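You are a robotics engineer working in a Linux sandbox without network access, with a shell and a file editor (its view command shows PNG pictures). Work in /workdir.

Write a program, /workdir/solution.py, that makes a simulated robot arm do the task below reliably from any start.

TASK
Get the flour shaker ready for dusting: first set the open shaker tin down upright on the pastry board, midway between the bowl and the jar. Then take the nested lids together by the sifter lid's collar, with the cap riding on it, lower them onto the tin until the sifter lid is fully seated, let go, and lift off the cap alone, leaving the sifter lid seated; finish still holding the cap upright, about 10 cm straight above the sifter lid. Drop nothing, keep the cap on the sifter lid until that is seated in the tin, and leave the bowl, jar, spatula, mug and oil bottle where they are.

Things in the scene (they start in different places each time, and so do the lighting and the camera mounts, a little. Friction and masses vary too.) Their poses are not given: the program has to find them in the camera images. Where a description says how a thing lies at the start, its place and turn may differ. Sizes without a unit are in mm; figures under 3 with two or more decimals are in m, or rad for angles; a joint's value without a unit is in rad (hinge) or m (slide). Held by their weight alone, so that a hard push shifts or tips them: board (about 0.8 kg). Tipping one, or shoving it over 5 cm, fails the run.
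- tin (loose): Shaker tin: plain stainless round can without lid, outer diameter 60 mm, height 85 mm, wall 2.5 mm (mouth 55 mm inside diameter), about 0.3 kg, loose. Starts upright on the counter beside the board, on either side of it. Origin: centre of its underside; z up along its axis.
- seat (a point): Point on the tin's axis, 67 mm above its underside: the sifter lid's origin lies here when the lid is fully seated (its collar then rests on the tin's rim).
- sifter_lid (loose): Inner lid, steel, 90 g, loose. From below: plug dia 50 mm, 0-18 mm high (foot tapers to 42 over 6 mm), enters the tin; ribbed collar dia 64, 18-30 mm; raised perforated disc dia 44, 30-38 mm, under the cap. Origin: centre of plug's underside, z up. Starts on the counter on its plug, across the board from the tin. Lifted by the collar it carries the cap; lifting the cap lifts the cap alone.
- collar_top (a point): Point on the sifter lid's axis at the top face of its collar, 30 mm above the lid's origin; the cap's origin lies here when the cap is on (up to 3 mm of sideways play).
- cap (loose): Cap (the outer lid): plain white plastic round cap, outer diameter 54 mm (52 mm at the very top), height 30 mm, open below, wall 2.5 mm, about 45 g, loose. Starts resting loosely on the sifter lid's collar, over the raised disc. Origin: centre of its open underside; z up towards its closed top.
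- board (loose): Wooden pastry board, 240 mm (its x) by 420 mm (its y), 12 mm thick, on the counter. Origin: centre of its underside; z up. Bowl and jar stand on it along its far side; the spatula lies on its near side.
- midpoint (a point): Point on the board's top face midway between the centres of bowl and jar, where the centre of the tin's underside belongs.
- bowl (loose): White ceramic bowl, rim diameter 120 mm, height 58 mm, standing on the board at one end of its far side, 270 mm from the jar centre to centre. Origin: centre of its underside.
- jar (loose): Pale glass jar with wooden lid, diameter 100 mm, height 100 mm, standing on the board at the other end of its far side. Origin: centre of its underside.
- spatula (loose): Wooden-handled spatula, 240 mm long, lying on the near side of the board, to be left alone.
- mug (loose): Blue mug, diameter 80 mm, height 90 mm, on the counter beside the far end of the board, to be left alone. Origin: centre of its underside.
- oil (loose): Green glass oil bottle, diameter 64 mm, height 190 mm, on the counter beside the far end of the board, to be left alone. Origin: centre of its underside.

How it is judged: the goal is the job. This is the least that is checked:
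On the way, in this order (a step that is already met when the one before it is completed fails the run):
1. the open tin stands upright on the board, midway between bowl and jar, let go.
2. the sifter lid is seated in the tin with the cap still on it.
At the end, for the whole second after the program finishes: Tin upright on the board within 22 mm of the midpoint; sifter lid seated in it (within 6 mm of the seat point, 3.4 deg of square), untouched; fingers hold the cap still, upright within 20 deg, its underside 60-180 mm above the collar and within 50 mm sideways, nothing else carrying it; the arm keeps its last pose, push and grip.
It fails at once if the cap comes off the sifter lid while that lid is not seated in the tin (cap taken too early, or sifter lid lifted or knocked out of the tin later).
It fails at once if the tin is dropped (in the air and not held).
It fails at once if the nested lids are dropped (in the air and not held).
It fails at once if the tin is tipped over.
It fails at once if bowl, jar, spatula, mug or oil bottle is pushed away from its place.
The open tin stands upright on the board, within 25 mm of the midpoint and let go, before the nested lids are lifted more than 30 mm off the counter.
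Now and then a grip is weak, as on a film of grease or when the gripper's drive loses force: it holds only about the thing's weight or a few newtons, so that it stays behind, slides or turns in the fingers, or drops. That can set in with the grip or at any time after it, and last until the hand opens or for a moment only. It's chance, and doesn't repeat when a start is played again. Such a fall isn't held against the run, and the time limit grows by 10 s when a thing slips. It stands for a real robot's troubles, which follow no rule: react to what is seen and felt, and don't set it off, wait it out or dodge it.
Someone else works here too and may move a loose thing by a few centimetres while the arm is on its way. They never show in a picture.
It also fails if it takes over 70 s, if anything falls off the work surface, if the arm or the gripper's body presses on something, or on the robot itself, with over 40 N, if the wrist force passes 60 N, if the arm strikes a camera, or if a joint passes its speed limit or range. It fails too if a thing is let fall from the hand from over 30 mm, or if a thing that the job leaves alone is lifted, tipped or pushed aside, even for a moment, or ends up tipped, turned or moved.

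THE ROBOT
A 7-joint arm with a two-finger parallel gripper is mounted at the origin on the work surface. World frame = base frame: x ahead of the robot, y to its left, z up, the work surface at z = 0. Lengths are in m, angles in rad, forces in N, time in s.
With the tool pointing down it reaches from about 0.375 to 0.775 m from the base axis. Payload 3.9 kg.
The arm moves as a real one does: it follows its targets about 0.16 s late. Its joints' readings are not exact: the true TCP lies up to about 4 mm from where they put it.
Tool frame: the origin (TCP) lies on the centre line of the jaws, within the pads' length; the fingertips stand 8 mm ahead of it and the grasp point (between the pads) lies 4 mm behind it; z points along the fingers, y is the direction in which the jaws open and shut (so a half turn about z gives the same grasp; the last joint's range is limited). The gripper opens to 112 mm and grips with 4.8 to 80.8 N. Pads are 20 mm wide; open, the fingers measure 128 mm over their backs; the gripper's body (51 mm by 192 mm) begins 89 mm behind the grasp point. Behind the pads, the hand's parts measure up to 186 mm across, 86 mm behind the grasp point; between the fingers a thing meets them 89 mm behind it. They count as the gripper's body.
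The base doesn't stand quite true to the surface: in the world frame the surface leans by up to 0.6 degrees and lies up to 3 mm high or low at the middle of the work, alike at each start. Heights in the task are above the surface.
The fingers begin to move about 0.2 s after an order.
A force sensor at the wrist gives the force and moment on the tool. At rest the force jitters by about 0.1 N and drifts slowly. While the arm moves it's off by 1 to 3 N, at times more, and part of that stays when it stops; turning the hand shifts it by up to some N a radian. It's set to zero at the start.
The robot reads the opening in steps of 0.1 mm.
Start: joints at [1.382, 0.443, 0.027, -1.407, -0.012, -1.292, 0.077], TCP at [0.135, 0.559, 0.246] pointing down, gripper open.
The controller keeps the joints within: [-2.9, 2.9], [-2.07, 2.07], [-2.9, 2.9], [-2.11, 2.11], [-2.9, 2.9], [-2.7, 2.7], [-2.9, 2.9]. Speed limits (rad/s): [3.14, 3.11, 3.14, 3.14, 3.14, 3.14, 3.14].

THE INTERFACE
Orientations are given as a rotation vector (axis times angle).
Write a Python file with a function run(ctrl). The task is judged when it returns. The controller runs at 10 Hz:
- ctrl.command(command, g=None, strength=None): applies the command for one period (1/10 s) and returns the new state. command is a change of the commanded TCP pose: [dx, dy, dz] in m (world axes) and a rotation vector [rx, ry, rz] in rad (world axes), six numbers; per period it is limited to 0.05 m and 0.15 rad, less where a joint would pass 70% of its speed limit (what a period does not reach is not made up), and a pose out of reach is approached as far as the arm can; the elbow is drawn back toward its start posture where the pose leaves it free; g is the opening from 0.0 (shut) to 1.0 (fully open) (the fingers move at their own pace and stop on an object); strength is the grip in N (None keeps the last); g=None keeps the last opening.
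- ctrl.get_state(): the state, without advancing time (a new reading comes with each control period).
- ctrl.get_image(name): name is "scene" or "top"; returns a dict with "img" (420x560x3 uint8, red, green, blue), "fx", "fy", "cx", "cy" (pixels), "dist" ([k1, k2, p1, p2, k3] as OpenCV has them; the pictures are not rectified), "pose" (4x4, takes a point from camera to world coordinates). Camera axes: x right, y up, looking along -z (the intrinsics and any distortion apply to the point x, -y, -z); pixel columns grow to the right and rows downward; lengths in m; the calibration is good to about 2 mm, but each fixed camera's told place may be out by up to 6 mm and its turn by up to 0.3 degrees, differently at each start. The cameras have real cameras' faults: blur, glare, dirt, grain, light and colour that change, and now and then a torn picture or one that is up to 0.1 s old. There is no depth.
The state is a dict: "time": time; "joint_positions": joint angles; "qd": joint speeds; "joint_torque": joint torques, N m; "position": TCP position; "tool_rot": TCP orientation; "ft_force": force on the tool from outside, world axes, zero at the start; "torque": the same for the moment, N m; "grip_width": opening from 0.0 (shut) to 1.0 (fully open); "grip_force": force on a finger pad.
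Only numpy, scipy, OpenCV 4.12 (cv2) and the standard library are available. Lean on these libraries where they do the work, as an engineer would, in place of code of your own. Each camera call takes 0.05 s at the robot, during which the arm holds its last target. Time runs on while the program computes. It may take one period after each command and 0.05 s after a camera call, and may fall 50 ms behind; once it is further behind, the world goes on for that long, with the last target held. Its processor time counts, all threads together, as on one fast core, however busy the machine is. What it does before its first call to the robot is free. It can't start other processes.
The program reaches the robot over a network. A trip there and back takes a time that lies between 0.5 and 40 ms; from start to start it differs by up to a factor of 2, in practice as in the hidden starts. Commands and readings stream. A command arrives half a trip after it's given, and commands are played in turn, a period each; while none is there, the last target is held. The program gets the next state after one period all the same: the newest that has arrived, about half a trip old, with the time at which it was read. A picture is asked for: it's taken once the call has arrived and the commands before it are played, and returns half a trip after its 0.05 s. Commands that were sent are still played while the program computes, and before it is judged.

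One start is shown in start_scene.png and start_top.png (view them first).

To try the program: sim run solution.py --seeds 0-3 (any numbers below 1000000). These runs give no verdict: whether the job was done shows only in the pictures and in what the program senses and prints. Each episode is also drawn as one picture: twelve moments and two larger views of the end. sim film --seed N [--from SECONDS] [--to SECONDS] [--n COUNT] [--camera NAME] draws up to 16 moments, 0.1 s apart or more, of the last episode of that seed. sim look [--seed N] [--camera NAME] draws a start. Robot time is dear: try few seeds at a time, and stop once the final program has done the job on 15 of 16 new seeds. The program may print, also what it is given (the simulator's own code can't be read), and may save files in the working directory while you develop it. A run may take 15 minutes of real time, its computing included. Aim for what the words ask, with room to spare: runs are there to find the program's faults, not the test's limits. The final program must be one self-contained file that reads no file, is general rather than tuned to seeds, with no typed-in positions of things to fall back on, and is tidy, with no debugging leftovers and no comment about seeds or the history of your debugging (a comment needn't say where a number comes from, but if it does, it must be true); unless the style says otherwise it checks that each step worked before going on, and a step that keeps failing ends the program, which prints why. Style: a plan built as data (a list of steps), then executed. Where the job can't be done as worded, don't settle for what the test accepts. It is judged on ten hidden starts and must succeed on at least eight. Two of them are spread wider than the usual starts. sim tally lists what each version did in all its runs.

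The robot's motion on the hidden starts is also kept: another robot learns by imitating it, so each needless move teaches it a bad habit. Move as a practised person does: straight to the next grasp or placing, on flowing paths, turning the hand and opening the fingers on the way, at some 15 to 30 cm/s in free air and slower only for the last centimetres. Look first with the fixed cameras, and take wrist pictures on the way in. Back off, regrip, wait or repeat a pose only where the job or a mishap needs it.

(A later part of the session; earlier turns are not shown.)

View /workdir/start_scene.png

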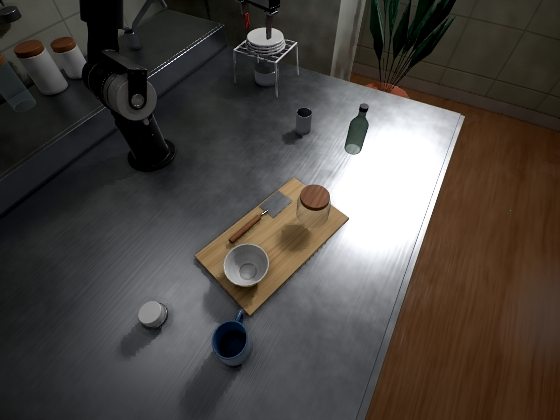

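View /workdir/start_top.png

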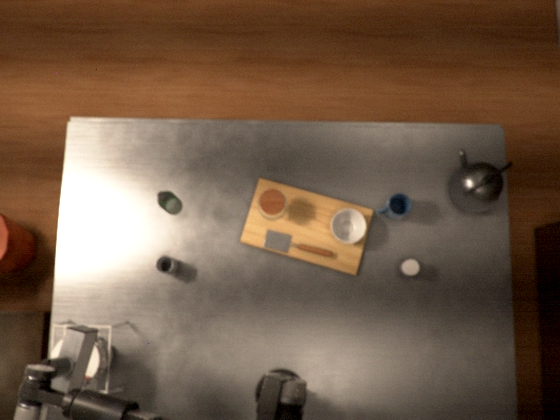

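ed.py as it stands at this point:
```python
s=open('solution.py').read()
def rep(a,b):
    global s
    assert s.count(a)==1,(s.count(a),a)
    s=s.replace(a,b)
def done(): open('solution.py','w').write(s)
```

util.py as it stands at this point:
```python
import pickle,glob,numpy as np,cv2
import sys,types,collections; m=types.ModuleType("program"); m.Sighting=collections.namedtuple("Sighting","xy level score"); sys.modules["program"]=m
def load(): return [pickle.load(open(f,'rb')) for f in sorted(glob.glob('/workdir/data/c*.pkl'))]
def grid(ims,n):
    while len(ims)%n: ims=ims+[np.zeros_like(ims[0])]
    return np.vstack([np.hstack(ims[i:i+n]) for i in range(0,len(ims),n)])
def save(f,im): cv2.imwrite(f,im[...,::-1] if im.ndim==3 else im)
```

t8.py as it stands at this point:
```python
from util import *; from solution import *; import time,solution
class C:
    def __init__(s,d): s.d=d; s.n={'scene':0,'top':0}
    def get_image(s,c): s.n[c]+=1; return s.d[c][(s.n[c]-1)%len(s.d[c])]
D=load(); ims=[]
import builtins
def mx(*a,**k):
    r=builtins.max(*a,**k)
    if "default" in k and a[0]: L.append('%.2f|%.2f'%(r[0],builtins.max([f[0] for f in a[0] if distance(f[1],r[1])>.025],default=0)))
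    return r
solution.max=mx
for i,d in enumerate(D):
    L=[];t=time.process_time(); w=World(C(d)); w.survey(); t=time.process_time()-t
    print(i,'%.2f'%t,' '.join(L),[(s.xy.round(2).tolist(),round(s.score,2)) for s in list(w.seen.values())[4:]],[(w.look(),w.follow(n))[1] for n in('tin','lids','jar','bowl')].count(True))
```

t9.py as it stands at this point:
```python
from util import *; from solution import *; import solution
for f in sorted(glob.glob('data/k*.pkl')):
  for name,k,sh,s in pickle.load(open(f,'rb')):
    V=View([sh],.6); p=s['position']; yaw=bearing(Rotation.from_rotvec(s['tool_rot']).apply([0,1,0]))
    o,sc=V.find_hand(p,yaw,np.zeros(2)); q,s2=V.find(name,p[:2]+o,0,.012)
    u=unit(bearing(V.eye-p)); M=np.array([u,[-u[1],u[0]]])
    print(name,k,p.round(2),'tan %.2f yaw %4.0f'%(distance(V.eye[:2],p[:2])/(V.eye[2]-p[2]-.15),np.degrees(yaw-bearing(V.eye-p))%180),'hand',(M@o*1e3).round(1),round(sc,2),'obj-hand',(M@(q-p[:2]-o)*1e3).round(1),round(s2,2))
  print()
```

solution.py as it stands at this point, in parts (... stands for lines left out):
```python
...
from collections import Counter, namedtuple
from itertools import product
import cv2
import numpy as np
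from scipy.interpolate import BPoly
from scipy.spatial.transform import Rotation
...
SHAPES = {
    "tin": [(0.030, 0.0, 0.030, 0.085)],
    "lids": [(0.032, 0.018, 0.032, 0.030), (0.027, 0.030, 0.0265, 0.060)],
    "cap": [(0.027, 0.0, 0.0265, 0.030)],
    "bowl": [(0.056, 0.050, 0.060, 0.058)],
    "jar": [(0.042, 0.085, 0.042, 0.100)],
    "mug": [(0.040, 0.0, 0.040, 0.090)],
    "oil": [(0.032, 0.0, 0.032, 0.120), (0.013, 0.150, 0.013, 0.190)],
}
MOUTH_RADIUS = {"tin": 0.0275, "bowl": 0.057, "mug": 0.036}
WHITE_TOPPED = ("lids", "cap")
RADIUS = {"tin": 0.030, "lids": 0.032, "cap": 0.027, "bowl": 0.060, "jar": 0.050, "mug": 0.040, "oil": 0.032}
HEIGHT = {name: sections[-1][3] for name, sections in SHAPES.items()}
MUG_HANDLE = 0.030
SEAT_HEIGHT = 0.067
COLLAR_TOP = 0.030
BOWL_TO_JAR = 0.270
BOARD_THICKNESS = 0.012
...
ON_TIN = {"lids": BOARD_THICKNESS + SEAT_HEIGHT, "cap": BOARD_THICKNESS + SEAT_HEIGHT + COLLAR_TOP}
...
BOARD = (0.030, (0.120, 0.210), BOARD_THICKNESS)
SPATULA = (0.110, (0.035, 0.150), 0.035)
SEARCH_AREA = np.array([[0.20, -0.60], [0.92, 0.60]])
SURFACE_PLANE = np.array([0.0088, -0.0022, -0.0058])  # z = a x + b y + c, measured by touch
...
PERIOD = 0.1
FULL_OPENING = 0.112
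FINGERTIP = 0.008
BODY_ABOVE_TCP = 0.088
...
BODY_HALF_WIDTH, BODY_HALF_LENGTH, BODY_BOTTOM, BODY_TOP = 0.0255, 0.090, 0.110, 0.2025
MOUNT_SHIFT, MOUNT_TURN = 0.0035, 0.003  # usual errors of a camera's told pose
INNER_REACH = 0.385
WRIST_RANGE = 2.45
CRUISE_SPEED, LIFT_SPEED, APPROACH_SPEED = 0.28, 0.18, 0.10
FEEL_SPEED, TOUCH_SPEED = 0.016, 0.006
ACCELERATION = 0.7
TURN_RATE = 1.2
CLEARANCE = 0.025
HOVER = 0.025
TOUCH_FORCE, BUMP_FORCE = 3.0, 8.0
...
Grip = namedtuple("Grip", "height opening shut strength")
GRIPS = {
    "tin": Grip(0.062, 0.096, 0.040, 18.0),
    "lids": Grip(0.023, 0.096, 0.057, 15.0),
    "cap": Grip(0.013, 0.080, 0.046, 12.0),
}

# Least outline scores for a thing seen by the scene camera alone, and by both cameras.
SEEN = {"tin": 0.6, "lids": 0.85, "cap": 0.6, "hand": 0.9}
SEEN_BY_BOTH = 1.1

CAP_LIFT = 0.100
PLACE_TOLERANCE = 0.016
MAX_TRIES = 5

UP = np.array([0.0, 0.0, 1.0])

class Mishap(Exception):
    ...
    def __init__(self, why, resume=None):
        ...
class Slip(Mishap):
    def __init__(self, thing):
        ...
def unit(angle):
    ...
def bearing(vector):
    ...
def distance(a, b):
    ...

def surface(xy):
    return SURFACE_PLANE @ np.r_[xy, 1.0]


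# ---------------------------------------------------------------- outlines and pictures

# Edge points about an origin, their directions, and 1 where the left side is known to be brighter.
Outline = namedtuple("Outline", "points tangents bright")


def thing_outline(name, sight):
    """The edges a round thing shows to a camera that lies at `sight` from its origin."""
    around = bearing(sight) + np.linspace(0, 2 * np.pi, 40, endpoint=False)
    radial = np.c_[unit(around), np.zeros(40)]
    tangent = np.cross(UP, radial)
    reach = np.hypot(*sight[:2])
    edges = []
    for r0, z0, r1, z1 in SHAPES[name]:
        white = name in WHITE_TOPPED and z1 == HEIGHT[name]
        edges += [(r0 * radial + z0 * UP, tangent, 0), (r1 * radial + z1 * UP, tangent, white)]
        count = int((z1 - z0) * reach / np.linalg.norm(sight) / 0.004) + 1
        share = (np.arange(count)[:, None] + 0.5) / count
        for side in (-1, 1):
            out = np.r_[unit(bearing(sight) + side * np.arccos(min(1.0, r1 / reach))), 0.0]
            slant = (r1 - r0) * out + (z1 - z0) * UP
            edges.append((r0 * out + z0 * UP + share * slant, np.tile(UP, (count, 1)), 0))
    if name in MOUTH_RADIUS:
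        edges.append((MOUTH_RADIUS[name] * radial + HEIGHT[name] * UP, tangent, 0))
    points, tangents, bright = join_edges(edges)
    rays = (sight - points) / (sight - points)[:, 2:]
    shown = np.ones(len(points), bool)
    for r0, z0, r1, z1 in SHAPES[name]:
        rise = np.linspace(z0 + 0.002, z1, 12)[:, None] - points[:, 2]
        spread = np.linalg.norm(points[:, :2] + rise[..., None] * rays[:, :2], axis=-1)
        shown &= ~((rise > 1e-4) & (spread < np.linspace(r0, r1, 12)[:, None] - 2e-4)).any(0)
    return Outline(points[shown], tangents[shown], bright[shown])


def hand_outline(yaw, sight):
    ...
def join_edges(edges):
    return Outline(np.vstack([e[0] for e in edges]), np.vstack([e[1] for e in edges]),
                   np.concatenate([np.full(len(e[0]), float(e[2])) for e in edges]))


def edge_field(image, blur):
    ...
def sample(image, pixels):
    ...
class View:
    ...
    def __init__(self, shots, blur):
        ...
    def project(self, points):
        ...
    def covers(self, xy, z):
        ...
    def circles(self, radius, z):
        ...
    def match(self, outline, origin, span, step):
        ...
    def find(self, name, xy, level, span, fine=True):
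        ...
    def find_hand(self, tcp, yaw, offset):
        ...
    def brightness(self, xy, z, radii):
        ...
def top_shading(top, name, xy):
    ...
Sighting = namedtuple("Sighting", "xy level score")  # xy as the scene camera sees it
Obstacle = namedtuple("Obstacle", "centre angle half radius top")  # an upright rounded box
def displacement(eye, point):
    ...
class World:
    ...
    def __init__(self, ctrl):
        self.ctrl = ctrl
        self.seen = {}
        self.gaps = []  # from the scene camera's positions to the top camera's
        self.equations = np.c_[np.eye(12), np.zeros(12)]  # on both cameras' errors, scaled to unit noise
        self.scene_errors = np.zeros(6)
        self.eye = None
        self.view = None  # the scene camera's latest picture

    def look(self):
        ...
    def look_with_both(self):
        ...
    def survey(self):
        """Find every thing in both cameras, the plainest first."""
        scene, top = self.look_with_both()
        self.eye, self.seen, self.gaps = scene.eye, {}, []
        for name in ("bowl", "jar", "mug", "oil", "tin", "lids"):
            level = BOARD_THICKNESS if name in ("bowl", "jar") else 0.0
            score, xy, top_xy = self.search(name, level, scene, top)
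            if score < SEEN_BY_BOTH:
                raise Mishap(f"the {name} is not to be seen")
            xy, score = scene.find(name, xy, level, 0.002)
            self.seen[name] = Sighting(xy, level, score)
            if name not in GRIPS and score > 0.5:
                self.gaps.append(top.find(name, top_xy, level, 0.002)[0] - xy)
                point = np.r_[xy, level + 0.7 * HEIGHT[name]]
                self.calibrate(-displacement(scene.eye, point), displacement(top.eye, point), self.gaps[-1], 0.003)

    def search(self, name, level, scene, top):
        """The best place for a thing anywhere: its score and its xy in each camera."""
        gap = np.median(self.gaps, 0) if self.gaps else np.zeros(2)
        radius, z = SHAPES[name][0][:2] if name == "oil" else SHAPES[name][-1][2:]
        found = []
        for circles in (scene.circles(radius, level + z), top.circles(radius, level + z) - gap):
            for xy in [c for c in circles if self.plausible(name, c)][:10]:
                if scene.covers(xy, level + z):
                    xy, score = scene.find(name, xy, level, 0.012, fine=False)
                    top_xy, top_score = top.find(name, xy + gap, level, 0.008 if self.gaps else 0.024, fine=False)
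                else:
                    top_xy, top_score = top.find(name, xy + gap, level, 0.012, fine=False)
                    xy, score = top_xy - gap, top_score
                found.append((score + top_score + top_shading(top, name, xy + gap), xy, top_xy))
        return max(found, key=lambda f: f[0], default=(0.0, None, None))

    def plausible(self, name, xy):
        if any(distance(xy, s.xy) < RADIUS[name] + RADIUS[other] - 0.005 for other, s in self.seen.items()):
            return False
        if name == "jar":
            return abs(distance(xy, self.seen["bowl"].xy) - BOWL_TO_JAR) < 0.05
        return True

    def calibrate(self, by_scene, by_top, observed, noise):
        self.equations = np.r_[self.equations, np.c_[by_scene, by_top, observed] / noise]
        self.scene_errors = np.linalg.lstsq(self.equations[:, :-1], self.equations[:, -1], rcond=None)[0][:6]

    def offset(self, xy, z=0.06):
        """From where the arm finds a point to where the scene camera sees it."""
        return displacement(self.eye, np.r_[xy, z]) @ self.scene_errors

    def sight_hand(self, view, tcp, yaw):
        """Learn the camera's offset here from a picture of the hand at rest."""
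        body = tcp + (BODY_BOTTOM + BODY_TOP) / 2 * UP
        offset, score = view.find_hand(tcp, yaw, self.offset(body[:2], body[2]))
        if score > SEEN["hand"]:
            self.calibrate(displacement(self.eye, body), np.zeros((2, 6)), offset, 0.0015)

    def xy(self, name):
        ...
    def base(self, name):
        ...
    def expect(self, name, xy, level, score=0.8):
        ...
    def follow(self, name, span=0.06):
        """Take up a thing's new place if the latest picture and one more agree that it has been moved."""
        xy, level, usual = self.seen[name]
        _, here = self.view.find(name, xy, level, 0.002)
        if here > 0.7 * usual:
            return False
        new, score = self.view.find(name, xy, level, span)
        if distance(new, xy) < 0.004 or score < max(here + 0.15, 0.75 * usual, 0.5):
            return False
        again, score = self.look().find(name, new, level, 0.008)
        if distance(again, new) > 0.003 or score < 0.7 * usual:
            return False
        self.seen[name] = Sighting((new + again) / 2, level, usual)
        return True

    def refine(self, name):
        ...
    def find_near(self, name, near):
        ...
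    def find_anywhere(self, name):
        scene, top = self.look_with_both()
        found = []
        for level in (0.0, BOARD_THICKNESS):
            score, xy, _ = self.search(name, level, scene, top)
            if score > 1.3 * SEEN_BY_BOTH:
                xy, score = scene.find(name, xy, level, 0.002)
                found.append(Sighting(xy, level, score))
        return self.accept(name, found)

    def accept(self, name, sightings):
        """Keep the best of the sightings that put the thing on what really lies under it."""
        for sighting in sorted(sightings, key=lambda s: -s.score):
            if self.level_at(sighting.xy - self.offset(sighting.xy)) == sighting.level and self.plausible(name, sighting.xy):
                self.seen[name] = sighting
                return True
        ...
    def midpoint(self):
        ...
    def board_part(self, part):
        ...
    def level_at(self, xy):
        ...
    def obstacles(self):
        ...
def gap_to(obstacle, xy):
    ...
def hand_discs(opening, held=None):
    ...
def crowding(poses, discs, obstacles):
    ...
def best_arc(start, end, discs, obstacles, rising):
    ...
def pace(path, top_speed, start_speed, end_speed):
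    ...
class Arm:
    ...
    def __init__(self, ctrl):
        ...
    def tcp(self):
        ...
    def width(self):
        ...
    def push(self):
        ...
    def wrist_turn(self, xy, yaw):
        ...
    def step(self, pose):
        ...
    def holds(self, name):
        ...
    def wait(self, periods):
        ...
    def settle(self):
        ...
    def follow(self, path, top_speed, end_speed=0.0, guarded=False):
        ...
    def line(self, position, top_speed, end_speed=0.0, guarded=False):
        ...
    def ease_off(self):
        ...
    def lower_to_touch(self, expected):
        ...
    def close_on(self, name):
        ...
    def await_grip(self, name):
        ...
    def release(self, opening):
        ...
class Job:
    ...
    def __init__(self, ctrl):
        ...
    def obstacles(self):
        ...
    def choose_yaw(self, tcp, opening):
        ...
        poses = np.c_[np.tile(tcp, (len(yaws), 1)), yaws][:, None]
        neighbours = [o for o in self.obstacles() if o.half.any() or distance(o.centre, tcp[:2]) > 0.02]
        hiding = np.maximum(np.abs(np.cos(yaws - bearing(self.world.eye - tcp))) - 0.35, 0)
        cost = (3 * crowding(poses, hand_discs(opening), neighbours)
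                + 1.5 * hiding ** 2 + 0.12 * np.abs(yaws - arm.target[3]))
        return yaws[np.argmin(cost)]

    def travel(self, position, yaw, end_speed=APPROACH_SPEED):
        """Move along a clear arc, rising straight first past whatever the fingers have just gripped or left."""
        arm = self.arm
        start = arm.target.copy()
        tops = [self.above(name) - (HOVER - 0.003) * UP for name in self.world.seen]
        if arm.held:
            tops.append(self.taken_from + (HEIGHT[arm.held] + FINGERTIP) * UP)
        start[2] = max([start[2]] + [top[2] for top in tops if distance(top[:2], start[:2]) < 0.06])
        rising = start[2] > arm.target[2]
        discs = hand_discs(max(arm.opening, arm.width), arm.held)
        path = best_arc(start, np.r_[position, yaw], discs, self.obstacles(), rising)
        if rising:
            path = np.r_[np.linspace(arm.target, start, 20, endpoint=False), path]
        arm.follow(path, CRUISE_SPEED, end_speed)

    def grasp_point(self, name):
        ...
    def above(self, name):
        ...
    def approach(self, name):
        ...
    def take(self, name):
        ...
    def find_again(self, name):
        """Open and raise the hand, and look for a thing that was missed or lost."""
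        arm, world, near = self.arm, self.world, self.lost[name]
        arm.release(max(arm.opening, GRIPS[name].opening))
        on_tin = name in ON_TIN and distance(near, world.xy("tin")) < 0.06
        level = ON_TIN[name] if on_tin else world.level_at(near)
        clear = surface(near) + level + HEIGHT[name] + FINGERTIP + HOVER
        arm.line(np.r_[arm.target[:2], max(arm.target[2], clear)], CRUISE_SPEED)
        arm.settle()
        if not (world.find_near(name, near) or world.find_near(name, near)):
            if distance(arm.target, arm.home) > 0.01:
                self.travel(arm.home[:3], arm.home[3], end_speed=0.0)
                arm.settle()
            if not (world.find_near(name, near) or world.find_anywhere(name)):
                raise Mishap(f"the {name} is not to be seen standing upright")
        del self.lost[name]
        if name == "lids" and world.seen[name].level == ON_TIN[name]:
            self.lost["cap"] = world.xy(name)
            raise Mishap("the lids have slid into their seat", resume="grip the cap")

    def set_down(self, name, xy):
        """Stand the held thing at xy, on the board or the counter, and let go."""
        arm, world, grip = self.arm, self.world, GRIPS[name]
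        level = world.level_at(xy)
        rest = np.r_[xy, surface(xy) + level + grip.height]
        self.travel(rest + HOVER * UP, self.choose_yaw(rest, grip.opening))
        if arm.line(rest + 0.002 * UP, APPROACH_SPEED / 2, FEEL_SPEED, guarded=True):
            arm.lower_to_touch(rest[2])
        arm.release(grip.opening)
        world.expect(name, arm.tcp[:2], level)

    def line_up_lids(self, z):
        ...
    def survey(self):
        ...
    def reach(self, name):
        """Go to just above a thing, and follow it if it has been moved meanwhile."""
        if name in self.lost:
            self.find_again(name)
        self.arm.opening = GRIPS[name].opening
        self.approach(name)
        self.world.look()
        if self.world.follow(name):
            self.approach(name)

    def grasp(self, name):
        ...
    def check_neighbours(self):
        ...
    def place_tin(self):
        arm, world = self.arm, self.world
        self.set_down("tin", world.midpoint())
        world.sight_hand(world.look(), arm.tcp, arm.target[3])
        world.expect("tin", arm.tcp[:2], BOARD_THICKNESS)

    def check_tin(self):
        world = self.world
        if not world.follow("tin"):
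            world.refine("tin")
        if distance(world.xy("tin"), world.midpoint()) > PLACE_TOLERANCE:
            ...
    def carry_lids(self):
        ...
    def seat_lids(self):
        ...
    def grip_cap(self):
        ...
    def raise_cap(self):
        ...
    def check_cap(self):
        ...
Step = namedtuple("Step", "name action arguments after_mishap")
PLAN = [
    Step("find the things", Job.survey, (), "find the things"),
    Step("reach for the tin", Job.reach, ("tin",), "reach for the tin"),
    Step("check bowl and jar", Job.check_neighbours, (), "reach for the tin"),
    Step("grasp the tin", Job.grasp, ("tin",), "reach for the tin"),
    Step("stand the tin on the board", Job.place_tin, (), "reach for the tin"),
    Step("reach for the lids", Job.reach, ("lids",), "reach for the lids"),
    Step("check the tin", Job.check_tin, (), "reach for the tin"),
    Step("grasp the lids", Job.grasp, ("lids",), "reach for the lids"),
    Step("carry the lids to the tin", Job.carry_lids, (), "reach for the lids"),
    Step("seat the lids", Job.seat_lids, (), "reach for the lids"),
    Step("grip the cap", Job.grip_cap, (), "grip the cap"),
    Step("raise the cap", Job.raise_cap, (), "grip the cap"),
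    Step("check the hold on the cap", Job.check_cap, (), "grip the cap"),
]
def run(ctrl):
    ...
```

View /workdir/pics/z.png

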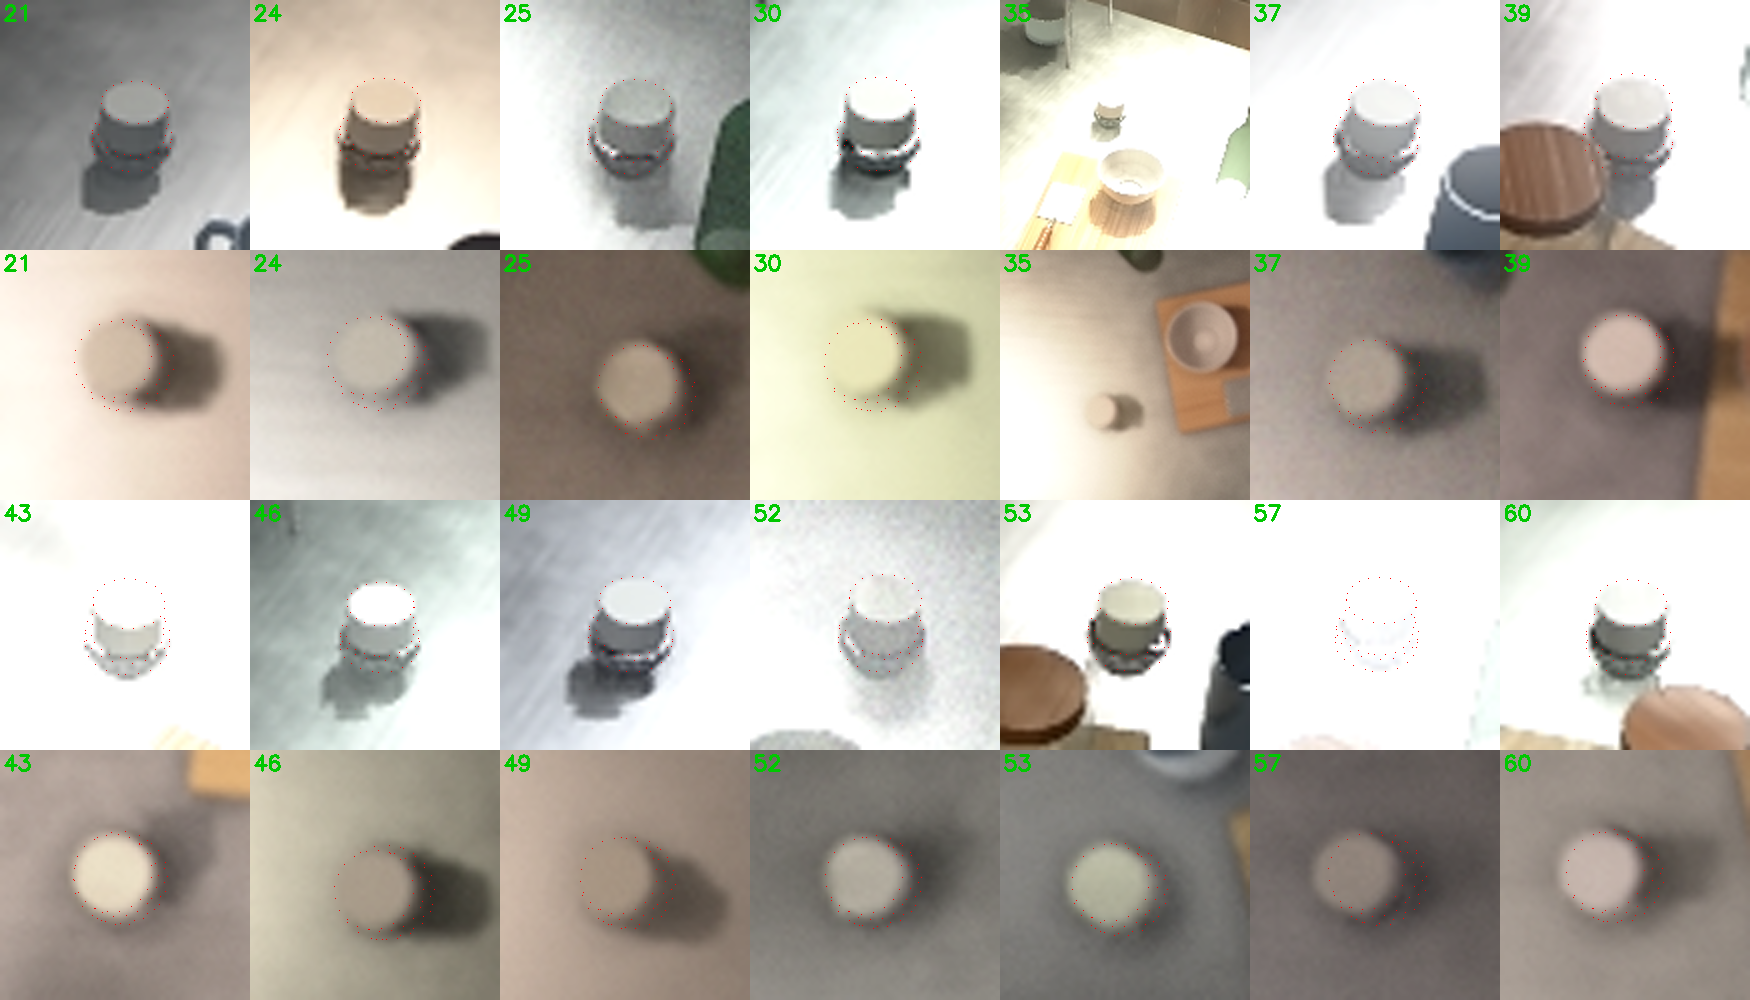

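```bash
cd /workdir; python3 - <<'E'
import ed
from ed import *
rep("# Edge points about an origin, their directions, and 1 where the left side is known to be brighter.","# Edge points about an origin, their directions, and how sure it is that the left side is the brighter.")
rep("""        white = name in WHITE_TOPPED and z1 == HEIGHT[name]
""","""        # A white top outshines its own side even where glare makes the counter brighter still.
        white = 2.0 * (radial @ sight > 0) * (name in WHITE_TOPPED and z1 == HEIGHT[name])
""")
rep("np.full(len(e[0]), float(e[2]))","np.ones(len(e[0])) * e[2]")
rep("""            for xy in [c for c in circles if self.plausible(name, c)][:10]:""","""            if name not in ("bowl", "jar"):
                circles = circles[(gap_to(self.board_part(BOARD), circles) < 0) == (level > 0)]
            for xy in [c for c in circles if self.plausible(name, c)][:12]:""")
rep('''            xy, score = scene.find(name, xy, level, 0.002)
            self.seen[name] = Sighting(xy, level, score)
            if name not in GRIPS and score > 0.5:
                self.gaps.append(top.find(name, top_xy, level, 0.002)[0] - xy)
                point = np.r_[xy, level + 0.7 * HEIGHT[name]]
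                self.calibrate(-displacement(scene.eye, point), displacement(top.eye, point), self.gaps[-1], 0.003)
''','''            xy, score = scene.find(name, xy, level, 0.002)
            top_xy, _ = top.find(name, top_xy, level, 0.002)
            point = np.r_[xy, level + 0.7 * HEIGHT[name]]
            gap_by_error = np.c_[-displacement(scene.eye, point), displacement(top.eye, point)]
            if score < FAINT and self.gaps:
                xy = top_xy - gap_by_error @ self.errors
            elif name not in GRIPS:
                self.gaps.append(top_xy - xy)
                self.calibrate(gap_by_error, top_xy - xy, 0.003)
            self.seen[name] = Sighting(xy, level, score)
''')
rep("self.scene_errors = np.zeros(6)","self.errors = np.zeros(12)  # the scene camera's six, then the top camera's")
rep("  # on both cameras' errors, scaled to unit noise","  # on the errors, scaled to unit noise")
rep('''    def calibrate(self, by_scene, by_top, observed, noise):
        self.equations = np.r_[self.equations, np.c_[by_scene, by_top, observed] / noise]
        self.scene_errors = np.linalg.lstsq(self.equations[:, :-1], self.equations[:, -1], rcond=None)[0][:6]
''','''    def calibrate(self, by_error, observed, noise):
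        self.equations = np.r_[self.equations, np.c_[by_error, observed] / noise]
        self.errors = np.linalg.lstsq(self.equations[:, :-1], self.equations[:, -1], rcond=None)[0]
''')
rep("@ self.scene_errors","@ self.errors[:6]")
rep("self.calibrate(displacement(self.eye, body), np.zeros((2, 6)), offset","self.calibrate(np.c_[displacement(self.eye, body), np.zeros((2, 6))], offset")
rep("SEEN_BY_BOTH = 1.1","SEEN_BY_BOTH = 1.1\nFAINT = 0.45  # below this score the scene camera's position is not used")
rep("0.75 * usual, 0.5)","0.75 * usual, SEEN[name])")
rep('"hand": 0.9}','"bowl": 0.7, "jar": 0.8, "hand": 0.9}')
done()
E
cat > t8.py <<'E'
from util import *; from solution import *; import time,solution,builtins,sys
class C:
    def __init__(s,d): s.d=d; s.n={'scene':0,'top':0}
    def get_image(s,c): s.n[c]+=1; return s.d[c][(s.n[c]-1)%len(s.d[c])]
D=load()
def mx(*a,**k):
    r=builtins.max(*a,**k)
    if 'default' in k and a[0]: L.append((r[0],builtins.max([f[0] for f in a[0] if distance(f[1],r[1])>.025],default=0)))
    return r
solution.max=mx; R=[];A=[]
for i,d in enumerate(D):
    L=[]; w=World(C(d)); w.survey(); S,T=w.look_with_both(); o=[]
    for n in('tin','lids'):
        xy=w.seen[n].xy;p=np.r_[xy,.05]; g=np.c_[-displacement(S.eye,p),displacement(T.eye,p)]@w.errors
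        o.append((T.find(n,xy+g,0,.012)[0]-xy-g)*1e3)
    R.append(np.ravel(o)); A.append([(a,a-b) for a,b in L])
    if L[5][0]-L[5][1]<1 or np.abs(o[1]).max()>5: print(i,np.round(L[4:],2).tolist(),w.seen['lids'].xy.round(2),round(w.seen['lids'].score,2),np.round(o).tolist())
print(np.mean(R,0),np.std(R,0)); print(np.min(A,0).round(2).T)
E
OMP_NUM_THREADS=1 python3 t8.py
```

```text
5 [[2.3499999046325684, 1.2100000381469727], [3.2300000190734863, 0.8999999761581421]] [0.54 0.32] 1.38 [[2.0, 5.0], [5.0, 6.0]]
14 [[1.840000033378601, 1.3899999856948853], [2.2200000286102295, 1.0499999523162842]] [0.52 0.42] 1.29 [[1.0, -4.0], [6.0, 2.0]]
20 [[2.140000104904175, 1.3799999952316284], [2.2899999618530273, 1.0]] [0.34 0.38] 1.33 [[-2.0, 14.0], [5.0, 6.0]]
21 [[2.200000047683716, 1.7400000095367432], [1.809999942779541, 0.9900000095367432]] [0.45 0.49] 1.22 [[-2.0, -0.0], [0.0, -2.0]]
24 [[2.309999942779541, 1.5499999523162842], [1.8799999952316284, 0.9700000286102295]] [0.53 0.48] 0.95 [[-2.0, -3.0], [-0.0, -1.0]]
30 [[2.2200000286102295, 1.2400000095367432], [1.6399999856948853, 1.1399999856948853]] [0.4 0.4] 0.89 [[1.0, 2.0], [2.0, 4.0]]
35 [[2.119999885559082, 1.2100000381469727], [1.3300000429153442, 0.800000011920929]] [0.4  0.41] 0.65 [[-4.0, -1.0], [-3.0, 5.0]]
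48 [[2.069999933242798, 1.399999976158142], [2.319999933242798, 1.059999942779541]] [0.49 0.31] 1.4 [[-1.0, -1.0], [2.0, 7.0]]
49 [[2.1600000858306885, 1.159999966621399], [1.8600000143051147, 1.1100000143051147]] [0.51 0.34] 1.05 [[-4.0, -4.0], [-2.0, 5.0]]
51 [[2.1700000762939453, 1.1699999570846558], [2.4600000381469727, 1.0800000429153442]] [0.5  0.36] 1.35 [[2.0, 1.0], [6.0, 3.0]]
57 [[1.840000033378601, 0.6899999976158142], [1.6200000047683716, 1.0099999904632568]] [0.52 0.42] 0.17 [[-8.0, 7.0], [3.0, 3.0]]
60 [[2.1600000858306885, 0.9200000166893005], [2.5899999141693115, 1.25]] [0.45 0.36] 0.9 [[-1.0, -1.0], [3.0, 6.0]]
[-0.60625  0.60625  1.20625  1.29375] [3.36748585 5.08330217 1.80761194 2.61222337]
[[1.85 1.7  1.52 1.36 1.66 1.33]
 [0.44 0.39 0.54 0.73 0.45 0.5 ]]
```

```bash
cd /workdir; python3 - <<'E'
import ed
from ed import *
rep('''        world.expect("tin", arm.tcp[:2], BOARD_THICKNESS)

    def check_tin(self):
        world = self.world
        if not world.follow("tin"):
            world.refine("tin")
''','''        _, score = world.view.find("tin", arm.tcp[:2] + world.offset(arm.tcp[:2]), BOARD_THICKNESS, 0.006)
        world.expect("tin", arm.tcp[:2], BOARD_THICKNESS, score)

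    def check_tin(self):
        """See that the tin stands in its place before the lids are lifted."""
        world = self.world
        if not world.follow("tin"):
            world.refine("tin")
        if world.seen["tin"].score < FAINT:
            self.lost["tin"] = world.xy("tin")
            raise Mishap("the tin is not to be seen where it was left")
''')
rep("            arm.lower_to_touch(rest[2])\n","            arm.lower_to_touch(rest[2])  # a weak grip may slide instead, but the thing is down by then\n")
rep("FAINT = 0.45  # below this score the scene camera's position is not used","FAINT = 0.45  # a fit that scores less is not trusted")
rep("        if not (world.find_near(name, near) or world.find_near(name, near)):","        if not any(world.find_near(name, near) for _ in range(2)):")
rep("def travel(self, position, yaw, end_speed","def travel(self, position, yaw, end_speed")
done()
E
sed -n 1,95p solution.py; sed -n '/^class World/,/^# ---.* paths/p' solution.py; sed -n '/^class Arm/,/    def survey(self):/p' solution.py
```

```text
"""Ready the flour shaker: tin onto the board, nested lids into the tin, cap lifted off.

Things are found by matching their known outlines to the edges in the camera pictures.
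The gripper's body is matched in the same way, which ties the scene camera to the arm.
PLAN, at the end of the file, lists the steps; each checks its own result.
"""
from collections import Counter, namedtuple
from itertools import product

import cv2
import numpy as np
from scipy.interpolate import BPoly
from scipy.spatial.transform import Rotation

cv2.setNumThreads(1)

# ---------------------------------------------------------------- the things (m)

# Visible shapes as stacks of cone sections: (bottom radius, bottom z, top radius, top z).
SHAPES = {
    "tin": [(0.030, 0.0, 0.030, 0.085)],
    "lids": [(0.032, 0.018, 0.032, 0.030), (0.027, 0.030, 0.0265, 0.060)],
    "cap": [(0.027, 0.0, 0.0265, 0.030)],
    "bowl": [(0.056, 0.050, 0.060, 0.058)],
    "jar": [(0.042, 0.085, 0.042, 0.100)],
    "mug": [(0.040, 0.0, 0.040, 0.090)],
    "oil": [(0.032, 0.0, 0.032, 0.120), (0.013, 0.150, 0.013, 0.190)],
}
MOUTH_RADIUS = {"tin": 0.0275, "bowl": 0.057, "mug": 0.036}
WHITE_TOPPED = ("lids", "cap")
RADIUS = {"tin": 0.030, "lids": 0.032, "cap": 0.027, "bowl": 0.060, "jar": 0.050, "mug": 0.040, "oil": 0.032}
HEIGHT = {name: sections[-1][3] for name, sections in SHAPES.items()}
MUG_HANDLE = 0.030
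SEAT_HEIGHT = 0.067
COLLAR_TOP = 0.030
BOWL_TO_JAR = 0.270
BOARD_THICKNESS = 0.012
# Levels of the lids' and the cap's origins once they sit on the tin on the board.
ON_TIN = {"lids": BOARD_THICKNESS + SEAT_HEIGHT, "cap": BOARD_THICKNESS + SEAT_HEIGHT + COLLAR_TOP}
# Board and spatula: (distance from the midpoint toward the near side, half sizes, top).
BOARD = (0.030, (0.120, 0.210), BOARD_THICKNESS)
SPATULA = (0.110, (0.035, 0.150), 0.035)
SEARCH_AREA = np.array([[0.20, -0.60], [0.92, 0.60]])
SURFACE_PLANE = np.array([0.0088, -0.0022, -0.0058])  # z = a x + b y + c, measured by touch

# ---------------------------------------------------------------- the robot (m, rad, s, N)

PERIOD = 0.1
FULL_OPENING = 0.112
FINGERTIP = 0.008
BODY_ABOVE_TCP = 0.088
# The grey part of the gripper's body inside its black trim: half sizes, heights above the TCP.
BODY_HALF_WIDTH, BODY_HALF_LENGTH, BODY_BOTTOM, BODY_TOP = 0.0255, 0.090, 0.110, 0.2025
MOUNT_SHIFT, MOUNT_TURN = 0.0035, 0.003  # usual errors of a camera's told pose
INNER_REACH = 0.385
WRIST_RANGE = 2.45
CRUISE_SPEED, LIFT_SPEED, APPROACH_SPEED = 0.28, 0.18, 0.10
FEEL_SPEED, TOUCH_SPEED = 0.016, 0.006
ACCELERATION = 0.7
TURN_RATE = 1.2
CLEARANCE = 0.025
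HOVER = 0.025
TOUCH_FORCE, BUMP_FORCE = 3.0, 8.0

# height: of the TCP above the thing's origin. The fingers are told to shut only to `shut`, so that
# they cannot catch the cap if the collar slips out of them, nor the sifter if the cap is missing.
Grip = namedtuple("Grip", "height opening shut strength")
GRIPS = {
    "tin": Grip(0.062, 0.096, 0.040, 18.0),
    "lids": Grip(0.023, 0.096, 0.057, 15.0),
    "cap": Grip(0.013, 0.080, 0.046, 12.0),
}

# Least outline scores for a thing seen by the scene camera alone, and by both cameras.
SEEN = {"tin": 0.6, "lids": 0.85, "cap": 0.6, "bowl": 0.7, "jar": 0.8, "hand": 0.9}
SEEN_BY_BOTH = 1.1
FAINT = 0.45  # a fit that scores less is not trusted

CAP_LIFT = 0.100
PLACE_TOLERANCE = 0.016
MAX_TRIES = 5

UP = np.array([0.0, 0.0, 1.0])


class Mishap(Exception):
    """A step went wrong; `resume` names the step to go on from, if not the usual one."""

    def __init__(self, why, resume=None):
        super().__init__(why)
        self.resume = resume


class Slip(Mishap):
    def __init__(self, thing):
class World:
    """What the cameras have shown, and how far their mounts are out."""

    def __init__(self, ctrl):
        self.ctrl = ctrl
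        self.seen = {}
        self.gaps = []  # from the scene camera's positions to the top camera's
        self.equations = np.c_[np.eye(12), np.zeros(12)]  # on the errors, scaled to unit noise
        self.errors = np.zeros(12)  # the scene camera's six, then the top camera's
        self.eye = None
        self.view = None  # the scene camera's latest picture

    def look(self):
        self.view = View([self.ctrl.get_image("scene")], 0.6)
        return self.view

    def look_with_both(self):
        shots = [[self.ctrl.get_image(camera) for camera in ("scene", "top")] for _ in range(3)]
        return View([s[0] for s in shots], 0.6), View([s[1] for s in shots], 1.0)

    def survey(self):
        """Find every thing in both cameras, the plainest first."""
        scene, top = self.look_with_both()
        self.eye, self.seen, self.gaps = scene.eye, {}, []
        for name in ("bowl", "jar", "mug", "oil", "tin", "lids"):
            level = BOARD_THICKNESS if name in ("bowl", "jar") else 0.0
            score, xy, top_xy = self.search(name, level, scene, top)
            if score < SEEN_BY_BOTH:
                raise Mishap(f"the {name} is not to be seen")
            xy, score = scene.find(name, xy, level, 0.002)
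            top_xy, _ = top.find(name, top_xy, level, 0.002)
            point = np.r_[xy, level + 0.7 * HEIGHT[name]]
            gap_by_error = np.c_[-displacement(scene.eye, point), displacement(top.eye, point)]
            if score < FAINT and self.gaps:
                xy = top_xy - gap_by_error @ self.errors
            elif name not in GRIPS:
                self.gaps.append(top_xy - xy)
                self.calibrate(gap_by_error, top_xy - xy, 0.003)
            self.seen[name] = Sighting(xy, level, score)

    def search(self, name, level, scene, top):
        """The best place for a thing anywhere: its score and its xy in each camera."""
        gap = np.median(self.gaps, 0) if self.gaps else np.zeros(2)
        radius, z = SHAPES[name][0][:2] if name == "oil" else SHAPES[name][-1][2:]
        found = []
        for circles in (scene.circles(radius, level + z), top.circles(radius, level + z) - gap):
            if name not in ("bowl", "jar"):
                circles = circles[(gap_to(self.board_part(BOARD), circles) < 0) == (level > 0)]
            for xy in [c for c in circles if self.plausible(name, c)][:12]:
                if scene.covers(xy, level + z):
                    xy, score = scene.find(name, xy, level, 0.012, fine=False)
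                    top_xy, top_score = top.find(name, xy + gap, level, 0.008 if self.gaps else 0.024, fine=False)
                else:
                    top_xy, top_score = top.find(name, xy + gap, level, 0.012, fine=False)
                    xy, score = top_xy - gap, top_score
                found.append((score + top_score + top_shading(top, name, xy + gap), xy, top_xy))
        return max(found, key=lambda f: f[0], default=(0.0, None, None))

    def plausible(self, name, xy):
        if any(distance(xy, s.xy) < RADIUS[name] + RADIUS[other] - 0.005 for other, s in self.seen.items()):
            return False
        if name == "jar":
            return abs(distance(xy, self.seen["bowl"].xy) - BOWL_TO_JAR) < 0.05
        return True

    def calibrate(self, by_error, observed, noise):
        self.equations = np.r_[self.equations, np.c_[by_error, observed] / noise]
        self.errors = np.linalg.lstsq(self.equations[:, :-1], self.equations[:, -1], rcond=None)[0]

    def offset(self, xy, z=0.06):
        """From where the arm finds a point to where the scene camera sees it."""
        return displacement(self.eye, np.r_[xy, z]) @ self.errors[:6]

    def sight_hand(self, view, tcp, yaw):
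        """Learn the camera's offset here from a picture of the hand at rest."""
        body = tcp + (BODY_BOTTOM + BODY_TOP) / 2 * UP
        offset, score = view.find_hand(tcp, yaw, self.offset(body[:2], body[2]))
        if score > SEEN["hand"]:
            self.calibrate(np.c_[displacement(self.eye, body), np.zeros((2, 6))], offset, 0.0015)

    def xy(self, name):
        return self.seen[name].xy - self.offset(self.seen[name].xy)

    def base(self, name):
        """A thing's origin, in the arm's coordinates."""
        xy = self.xy(name)
        return np.r_[xy, surface(xy) + self.seen[name].level]

    def expect(self, name, xy, level, score=0.8):
        self.seen[name] = Sighting(xy + self.offset(xy), level, score)

    def follow(self, name, span=0.06):
        """Take up a thing's new place if the latest picture and one more agree that it has been moved."""
        xy, level, usual = self.seen[name]
        _, here = self.view.find(name, xy, level, 0.002)
        if here > 0.7 * usual:
            return False
        new, score = self.view.find(name, xy, level, span)
        if distance(new, xy) < 0.004 or score < max(here + 0.15, 0.75 * usual, SEEN[name]):
            return False
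        again, score = self.look().find(name, new, level, 0.008)
        if distance(again, new) > 0.003 or score < 0.7 * usual:
            return False
        self.seen[name] = Sighting((new + again) / 2, level, usual)
        return True

    def refine(self, name):
        """Blend where the arm left a thing with where the latest picture shows it."""
        xy, level, _ = self.seen[name]
        new, score = self.view.find(name, xy, level, 0.008)
        if score > SEEN[name]:
            self.seen[name] = Sighting((xy + new) / 2 if distance(xy, new) < 0.007 else new, level, score)

    def find_near(self, name, near):
        """Look for a lost thing on the tin, or standing near the place where it was lost."""
        view = self.look()
        self.seen.pop(name, None)
        if name in ON_TIN:
            # A bare sifter looks like a cap too, but then the fit falls well off the tin's axis.
            axis = self.seen["tin"].xy
            xy, score = view.find(name, axis, ON_TIN[name], 0.024)
            if score > SEEN[name] and distance(xy, axis) < 0.009:
                self.seen[name] = Sighting(xy, ON_TIN[name], score)
                return True
        if name == "cap":
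            return False
        found = []
        for level in (0.0, BOARD_THICKNESS):
            xy, score = view.find(name, near + self.offset(near), level, 0.09)
            if score > SEEN[name]:
                found.append(Sighting(xy, level, score))
        return self.accept(name, found)

    def find_anywhere(self, name):
        scene, top = self.look_with_both()
        found = []
        for level in (0.0, BOARD_THICKNESS):
            score, xy, _ = self.search(name, level, scene, top)
            if score > 1.3 * SEEN_BY_BOTH:
                xy, score = scene.find(name, xy, level, 0.002)
                found.append(Sighting(xy, level, score))
        return self.accept(name, found)

    def accept(self, name, sightings):
        """Keep the best of the sightings that put the thing on what really lies under it."""
        for sighting in sorted(sightings, key=lambda s: -s.score):
            if self.level_at(sighting.xy - self.offset(sighting.xy)) == sighting.level and self.plausible(name, sighting.xy):
                self.seen[name] = sighting
                return True
        return False

    def midpoint(self):
        return (self.xy("bowl") + self.xy("jar")) / 2

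    def board_part(self, part):
        inset, half, top = part
        along = self.xy("bowl") - self.xy("jar")
        angle = bearing(along * np.sign(along[1])) - np.pi / 2
        centre = self.midpoint() - inset * unit(angle)
        return Obstacle(centre, angle, np.array(half), 0.0, surface(centre) + top)

    def level_at(self, xy):
        return BOARD_THICKNESS if gap_to(self.board_part(BOARD), xy) <= 0 else 0.0

    def obstacles(self):
        found = [self.board_part(BOARD), self.board_part(SPATULA)]
        for name in self.seen:
            base = self.base(name)
            radius = RADIUS[name] + MUG_HANDLE * (name == "mug")
            found.append(Obstacle(base[:2], 0.0, np.zeros(2), radius, base[2] + HEIGHT[name]))
        return found


# ---------------------------------------------------------------- paths
class Arm:
    """The arm with its tool pointing down. A pose is [x, y, z, bearing of the jaws' axis]."""

    def __init__(self, ctrl):
        self.ctrl = ctrl
        self.state = ctrl.get_state()
        jaws = Rotation.from_rotvec(self.state["tool_rot"]).apply([0, 1, 0])
        self.target = np.r_[self.tcp, bearing(jaws)]
        self.home = self.target.copy()
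        self.speed = 0.0
        self.opening, self.strength = FULL_OPENING, None
        self.held = None

    @property
    def tcp(self):
        return np.array(self.state["position"])

    @property
    def width(self):
        return self.state["grip_width"] * FULL_OPENING

    @property
    def push(self):
        return self.state["ft_force"][2]

    def wrist_turn(self, xy, yaw):
        """About how far the last joint is from its start, which is near the middle of its range."""
        return (yaw - bearing(xy)) - (self.home[3] - bearing(self.home))

    def step(self, pose):
        change = pose - self.target
        self.state = self.ctrl.command(np.r_[change[:3], 0, 0, change[3]], self.opening / FULL_OPENING, self.strength)
        self.target, self.speed = pose.copy(), np.linalg.norm(change[:3]) / PERIOD
        if self.held and not self.holds(self.held):
            lost, self.held = self.held, None
            raise Slip(lost)

    def holds(self, name):
        return abs(self.width - 2 * RADIUS[name] + 0.001) < 0.0045

    def wait(self, periods):
        for _ in range(periods):
            self.step(self.target)

    def settle(self):
        for _ in range(5):
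            self.wait(1)
            if distance(self.tcp, self.target[:3]) < 0.002:
                break

    def follow(self, path, top_speed, end_speed=0.0, guarded=False):
        """Run along a path. If guarded, stop and return False on meeting something from above."""
        free = self.push
        for pose in pace(path, top_speed, self.speed, end_speed):
            self.step(pose)
            if guarded and self.push - free > BUMP_FORCE:
                self.ease_off()
                return False
        return True

    def line(self, position, top_speed, end_speed=0.0, guarded=False):
        """Go straight up or down, taking up any sideways correction in the first part of the way."""
        share = np.linspace(0, 1, 40)
        early = 1 - (1 - share) ** 3
        change = np.r_[position, self.target[3]] - self.target
        return self.follow(self.target + np.c_[early, early, share, share] * change, top_speed, end_speed, guarded)

    def ease_off(self):
        self.step(np.r_[self.target[:2], self.tcp[2] + 0.001, self.target[3]])

    def lower_to_touch(self, expected):
        """Go down until the load is borne from below, slowest about the height where that is expected."""
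        recent = [self.push]
        while self.tcp[2] > expected - 0.007:
            speed = FEEL_SPEED if self.target[2] > expected + 0.001 else TOUCH_SPEED
            self.step(self.target - np.r_[0, 0, speed * PERIOD, 0])
            if self.push - np.median(recent) > TOUCH_FORCE:
                self.ease_off()
                return True
            recent.append(self.push)
        return False

    def close_on(self, name):
        grip = GRIPS[name]
        self.opening, self.strength = grip.shut, grip.strength

    def await_grip(self, name):
        for count in range(12):
            before = self.width
            self.wait(1)
            if count >= 2 and abs(self.width - before) < 0.001 and self.width < GRIPS[name].opening - 0.005:
                break
        if not self.holds(name):
            raise Mishap(f"the fingers shut to {self.width * 1000:.0f} mm, not on the {name}")
        self.held = name

    def release(self, opening):
        self.held, self.opening = None, opening
        enough = min(opening - 0.002, self.width + 0.012)
        for _ in range(8):
            self.wait(1)
            if self.width > enough:
                return
        raise Mishap("the fingers did not open")


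# ---------------------------------------------------------------- the job

class Job:
    """The steps of the plan, and the moves they share."""

    def __init__(self, ctrl):
        self.arm, self.world = Arm(ctrl), World(ctrl)
        self.lost = {}  # name: where it was last known to be
        self.taken_from = None  # where the held thing stood
        self.lids_off_centre = np.zeros(2)  # from the TCP, once measured

    def obstacles(self):
        home = self.arm.home  # nothing is known of what stands under the hand at the start
        return self.world.obstacles() + [Obstacle(home[:2], 0.0, np.zeros(2), 0.125, home[2] - 0.06)]

    def choose_yaw(self, tcp, opening):
        """A turn of the hand that is clear of neighbours and leaves the camera a view between the fingers."""
        arm = self.arm
        yaws = arm.target[3] + np.radians(np.arange(-200, 201, 5))
        yaws = yaws[np.abs(arm.wrist_turn(tcp, yaws)) < WRIST_RANGE]
        poses = np.c_[np.tile(tcp, (len(yaws), 1)), yaws][:, None]
        neighbours = [o for o in self.obstacles() if o.half.any() or distance(o.centre, tcp[:2]) > 0.02]
        hiding = np.maximum(np.abs(np.cos(yaws - bearing(self.world.eye - tcp))) - 0.35, 0)
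        cost = (3 * crowding(poses, hand_discs(opening), neighbours)
                + 1.5 * hiding ** 2 + 0.12 * np.abs(yaws - arm.target[3]))
        return yaws[np.argmin(cost)]

    def travel(self, position, yaw, end_speed=APPROACH_SPEED):
        """Move along a clear arc, rising straight first past whatever the fingers have just gripped or left."""
        arm = self.arm
        start = arm.target.copy()
        tops = [self.above(name) - (HOVER - 0.003) * UP for name in self.world.seen]
        if arm.held:
            tops.append(self.taken_from + (HEIGHT[arm.held] + FINGERTIP) * UP)
        start[2] = max([start[2]] + [top[2] for top in tops if distance(top[:2], start[:2]) < 0.06])
        rising = start[2] > arm.target[2]
        discs = hand_discs(max(arm.opening, arm.width), arm.held)
        path = best_arc(start, np.r_[position, yaw], discs, self.obstacles(), rising)
        if rising:
            path = np.r_[np.linspace(arm.target, start, 20, endpoint=False), path]
        arm.follow(path, CRUISE_SPEED, end_speed)

    def grasp_point(self, name):
        return self.world.base(name) + GRIPS[name].height * UP

    def above(self, name):
        return self.world.base(name) + (HEIGHT[name] + FINGERTIP + HOVER) * UP

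    def approach(self, name):
        """Bring the open fingers to just above a thing; a short way is gone without rising."""
        arm, above = self.arm, self.above(name)
        yaw = self.choose_yaw(self.grasp_point(name), GRIPS[name].opening)
        near = distance(above[:2], arm.target[:2]) < 0.06 and arm.target[2] > above[2] - HOVER / 2
        if near and abs(yaw - arm.target[3]) < 0.3:
            arm.line(above - 0.4 * HOVER * UP, APPROACH_SPEED, APPROACH_SPEED / 2)
        else:
            self.travel(above, yaw)

    def take(self, name):
        arm, world = self.arm, self.world
        self.lost[name] = world.xy(name)
        arm.await_grip(name)
        self.taken_from = world.base(name)
        del world.seen[name], self.lost[name]

    def find_again(self, name):
        """Open and raise the hand, and look for a thing that was missed or lost."""
        arm, world, near = self.arm, self.world, self.lost[name]
        arm.release(max(arm.opening, GRIPS[name].opening))
        on_tin = name in ON_TIN and distance(near, world.xy("tin")) < 0.06
        level = ON_TIN[name] if on_tin else world.level_at(near)
        clear = surface(near) + level + HEIGHT[name] + FINGERTIP + HOVER
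        arm.line(np.r_[arm.target[:2], max(arm.target[2], clear)], CRUISE_SPEED)
        arm.settle()
        if not any(world.find_near(name, near) for _ in range(2)):
            if distance(arm.target, arm.home) > 0.01:
                self.travel(arm.home[:3], arm.home[3], end_speed=0.0)
                arm.settle()
            if not (world.find_near(name, near) or world.find_anywhere(name)):
                raise Mishap(f"the {name} is not to be seen standing upright")
        del self.lost[name]
        if name == "lids" and world.seen[name].level == ON_TIN[name]:
            self.lost["cap"] = world.xy(name)
            raise Mishap("the lids have slid into their seat", resume="grip the cap")

    def set_down(self, name, xy):
        """Stand the held thing at xy, on the board or the counter, and let go."""
        arm, world, grip = self.arm, self.world, GRIPS[name]
        level = world.level_at(xy)
        rest = np.r_[xy, surface(xy) + level + grip.height]
        self.travel(rest + HOVER * UP, self.choose_yaw(rest, grip.opening))
        if arm.line(rest + 0.002 * UP, APPROACH_SPEED / 2, FEEL_SPEED, guarded=True):
            arm.lower_to_touch(rest[2])  # a weak grip may slide instead, but the thing is down by then
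        arm.release(grip.opening)
        world.expect(name, arm.tcp[:2], level)

    def line_up_lids(self, z):
        """Lift the plug clear of the rim, and compare lids and tin in one picture."""
        arm, world = self.arm, self.world
        arm.line(np.r_[arm.target[:2], z], APPROACH_SPEED)
        arm.settle()
        view, tcp = world.look(), arm.tcp
        tin, _ = view.find("tin", world.seen["tin"].xy, BOARD_THICKNESS, 0.016)
        level = tcp[2] - GRIPS["lids"].height - surface(tcp[:2])
        lids, _ = view.find("lids", tcp[:2] + world.offset(tcp[:2], tcp[2]), level, 0.012)
        world.seen["tin"] = world.seen["tin"]._replace(xy=tin)
        self.lids_off_centre = lids - world.offset(lids, tcp[2]) - tcp[:2]

    # ---- the steps

    def survey(self):
```

```bash
cd /workdir; python3 - <<'E'
import ed
from ed import *
rep('''    def follow(self, name, span=0.06):
        """Take up a thing's new place if the latest picture and one more agree that it has been moved."""''','''    def follow(self, name, span=0.06, in_plain_view=False):
        """Take up a thing's new place if the latest picture and one more agree that it has been moved.

        Where the arm may be hiding the thing, only a fit nearly as good as its first one is believed.
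        """''')
rep('''        if distance(new, xy) < 0.004 or score < max(here + 0.15, 0.75 * usual, SEEN[name]):
            return False''','''        enough = max(here + 0.2, 0.5 * usual, FAINT) if in_plain_view else max(here + 0.2, 0.75 * usual, SEEN[name])
        if distance(new, xy) < 0.004 or score < enough:
            return False''')
rep("or score < 0.7 * usual:\n            return False\n        self.seen","or score < 0.9 * enough:\n            return False\n        self.seen")
rep("        if self.world.follow(name):\n            self.approach","        if self.world.follow(name, in_plain_view=True):\n            self.approach")
rep("while self.tcp[2] > expected - 0.007:","while self.target[2] > expected - 0.008:")
rep('''            if self.level_at(sighting.xy - self.offset(sighting.xy)) == sighting.level and self.plausible(name, sighting.xy):''','''            under = self.level_at(sighting.xy - self.offset(sighting.xy))
            if under == sighting.level and self.plausible(name, sighting.xy):''')
rep("        return abs(self.width - 2 * RADIUS[name] + 0.001) < 0.0045","        return -0.0055 < self.width - 2 * RADIUS[name] < 0.0035")
rep('''    def find_anywhere(self, name):
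''','''    def find_anywhere(self, name):
        """Look for a lost thing all over the counter and the board, with the arm out of the way."""
''')
rep('''    def take(self, name):
''','''    def take(self, name):
        """Wait for the closing fingers to hold the thing; it counts as lost if they do not."""
''')
rep("# Visible shapes as","# Clearly visible parts (of the bowl its rim, of the jar its lid)\n# as")
done()
E
python3 -c "import solution"; sim run solution.py --seeds 200-207 | sed 's/peaks (.*limit)//'
```

```text
seed 200: ran (20.53 s, 0.42 s of it while the program computed)
  : {'wrist_N': 20.64, 'joint_speed': 0.39}
  printed:
    Done at 19.2 s.
seed 201: ran (23.12 s, 0.47 s of it while the program computed)
  : {'wrist_N': 25.11, 'joint_speed': 0.37}
  printed:
    Done at 21.8 s.
seed 202: ran (23.16 s, 0.45 s of it while the program computed)
  : {'wrist_N': 5.72, 'joint_speed': 0.23}
  printed:
    Done at 21.8 s.
seed 203: ran (4.84 s, 1.32 s of it while the program computed)
  : {'wrist_N': 0.14, 'joint_speed': 0.0}
  printed:
    0.0 s, find the things: the oil is not to be seen
    0.0 s, find the things: the oil is not to be seen
    0.0 s, find the things: the oil is not to be seen
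    0.0 s, find the things: the oil is not to be seen
    0.0 s, find the things: the oil is not to be seen
    Stopped: could not find the things.
seed 204: ran (22.94 s, 0.44 s of it while the program computed)
  : {'wrist_N': 12.23, 'joint_speed': 0.31}
  printed:
    Done at 21.6 s.
seed 205: ran (23.97 s, 0.44 s of it while the program computed)
  : {'wrist_N': 19.4, 'joint_speed': 0.4}; upsets: ['tin was moved 21 mm at 4.9 s']
  printed:
    Done at 22.6 s.
seed 206: ran (23.27 s, 0.43 s of it while the program computed)
  : {'wrist_N': 24.64, 'joint_speed': 0.34}; upsets: ['tin was moved 22 mm at 4.6 s']
  printed:
    Done at 21.9 s.
seed 207: ran (23.98 s, 0.47 s of it while the program computed)
  : {'wrist_N': 20.98, 'joint_speed': 0.36}; upsets: ['tin was moved 16 mm at 2.0 s']
  printed:
    17.3 s, seat the lids: the lids did not come to rest in their seat
    Done at 22.6 s.
seed 200 drawn, picture: /workdir/pics/film_102_200.png
seed 201 drawn, picture: /workdir/pics/film_102_201.png
seed 202 drawn, picture: /workdir/pics/film_102_202.png
seed 204 drawn, picture: /workdir/pics/film_102_204.png
seed 205 drawn, picture: /workdir/pics/film_102_205.png
seed 206 drawn, picture: /workdir/pics/film_102_206.png
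seed 207 drawn, picture: /workdir/pics/film_102_207.png
8 run
```

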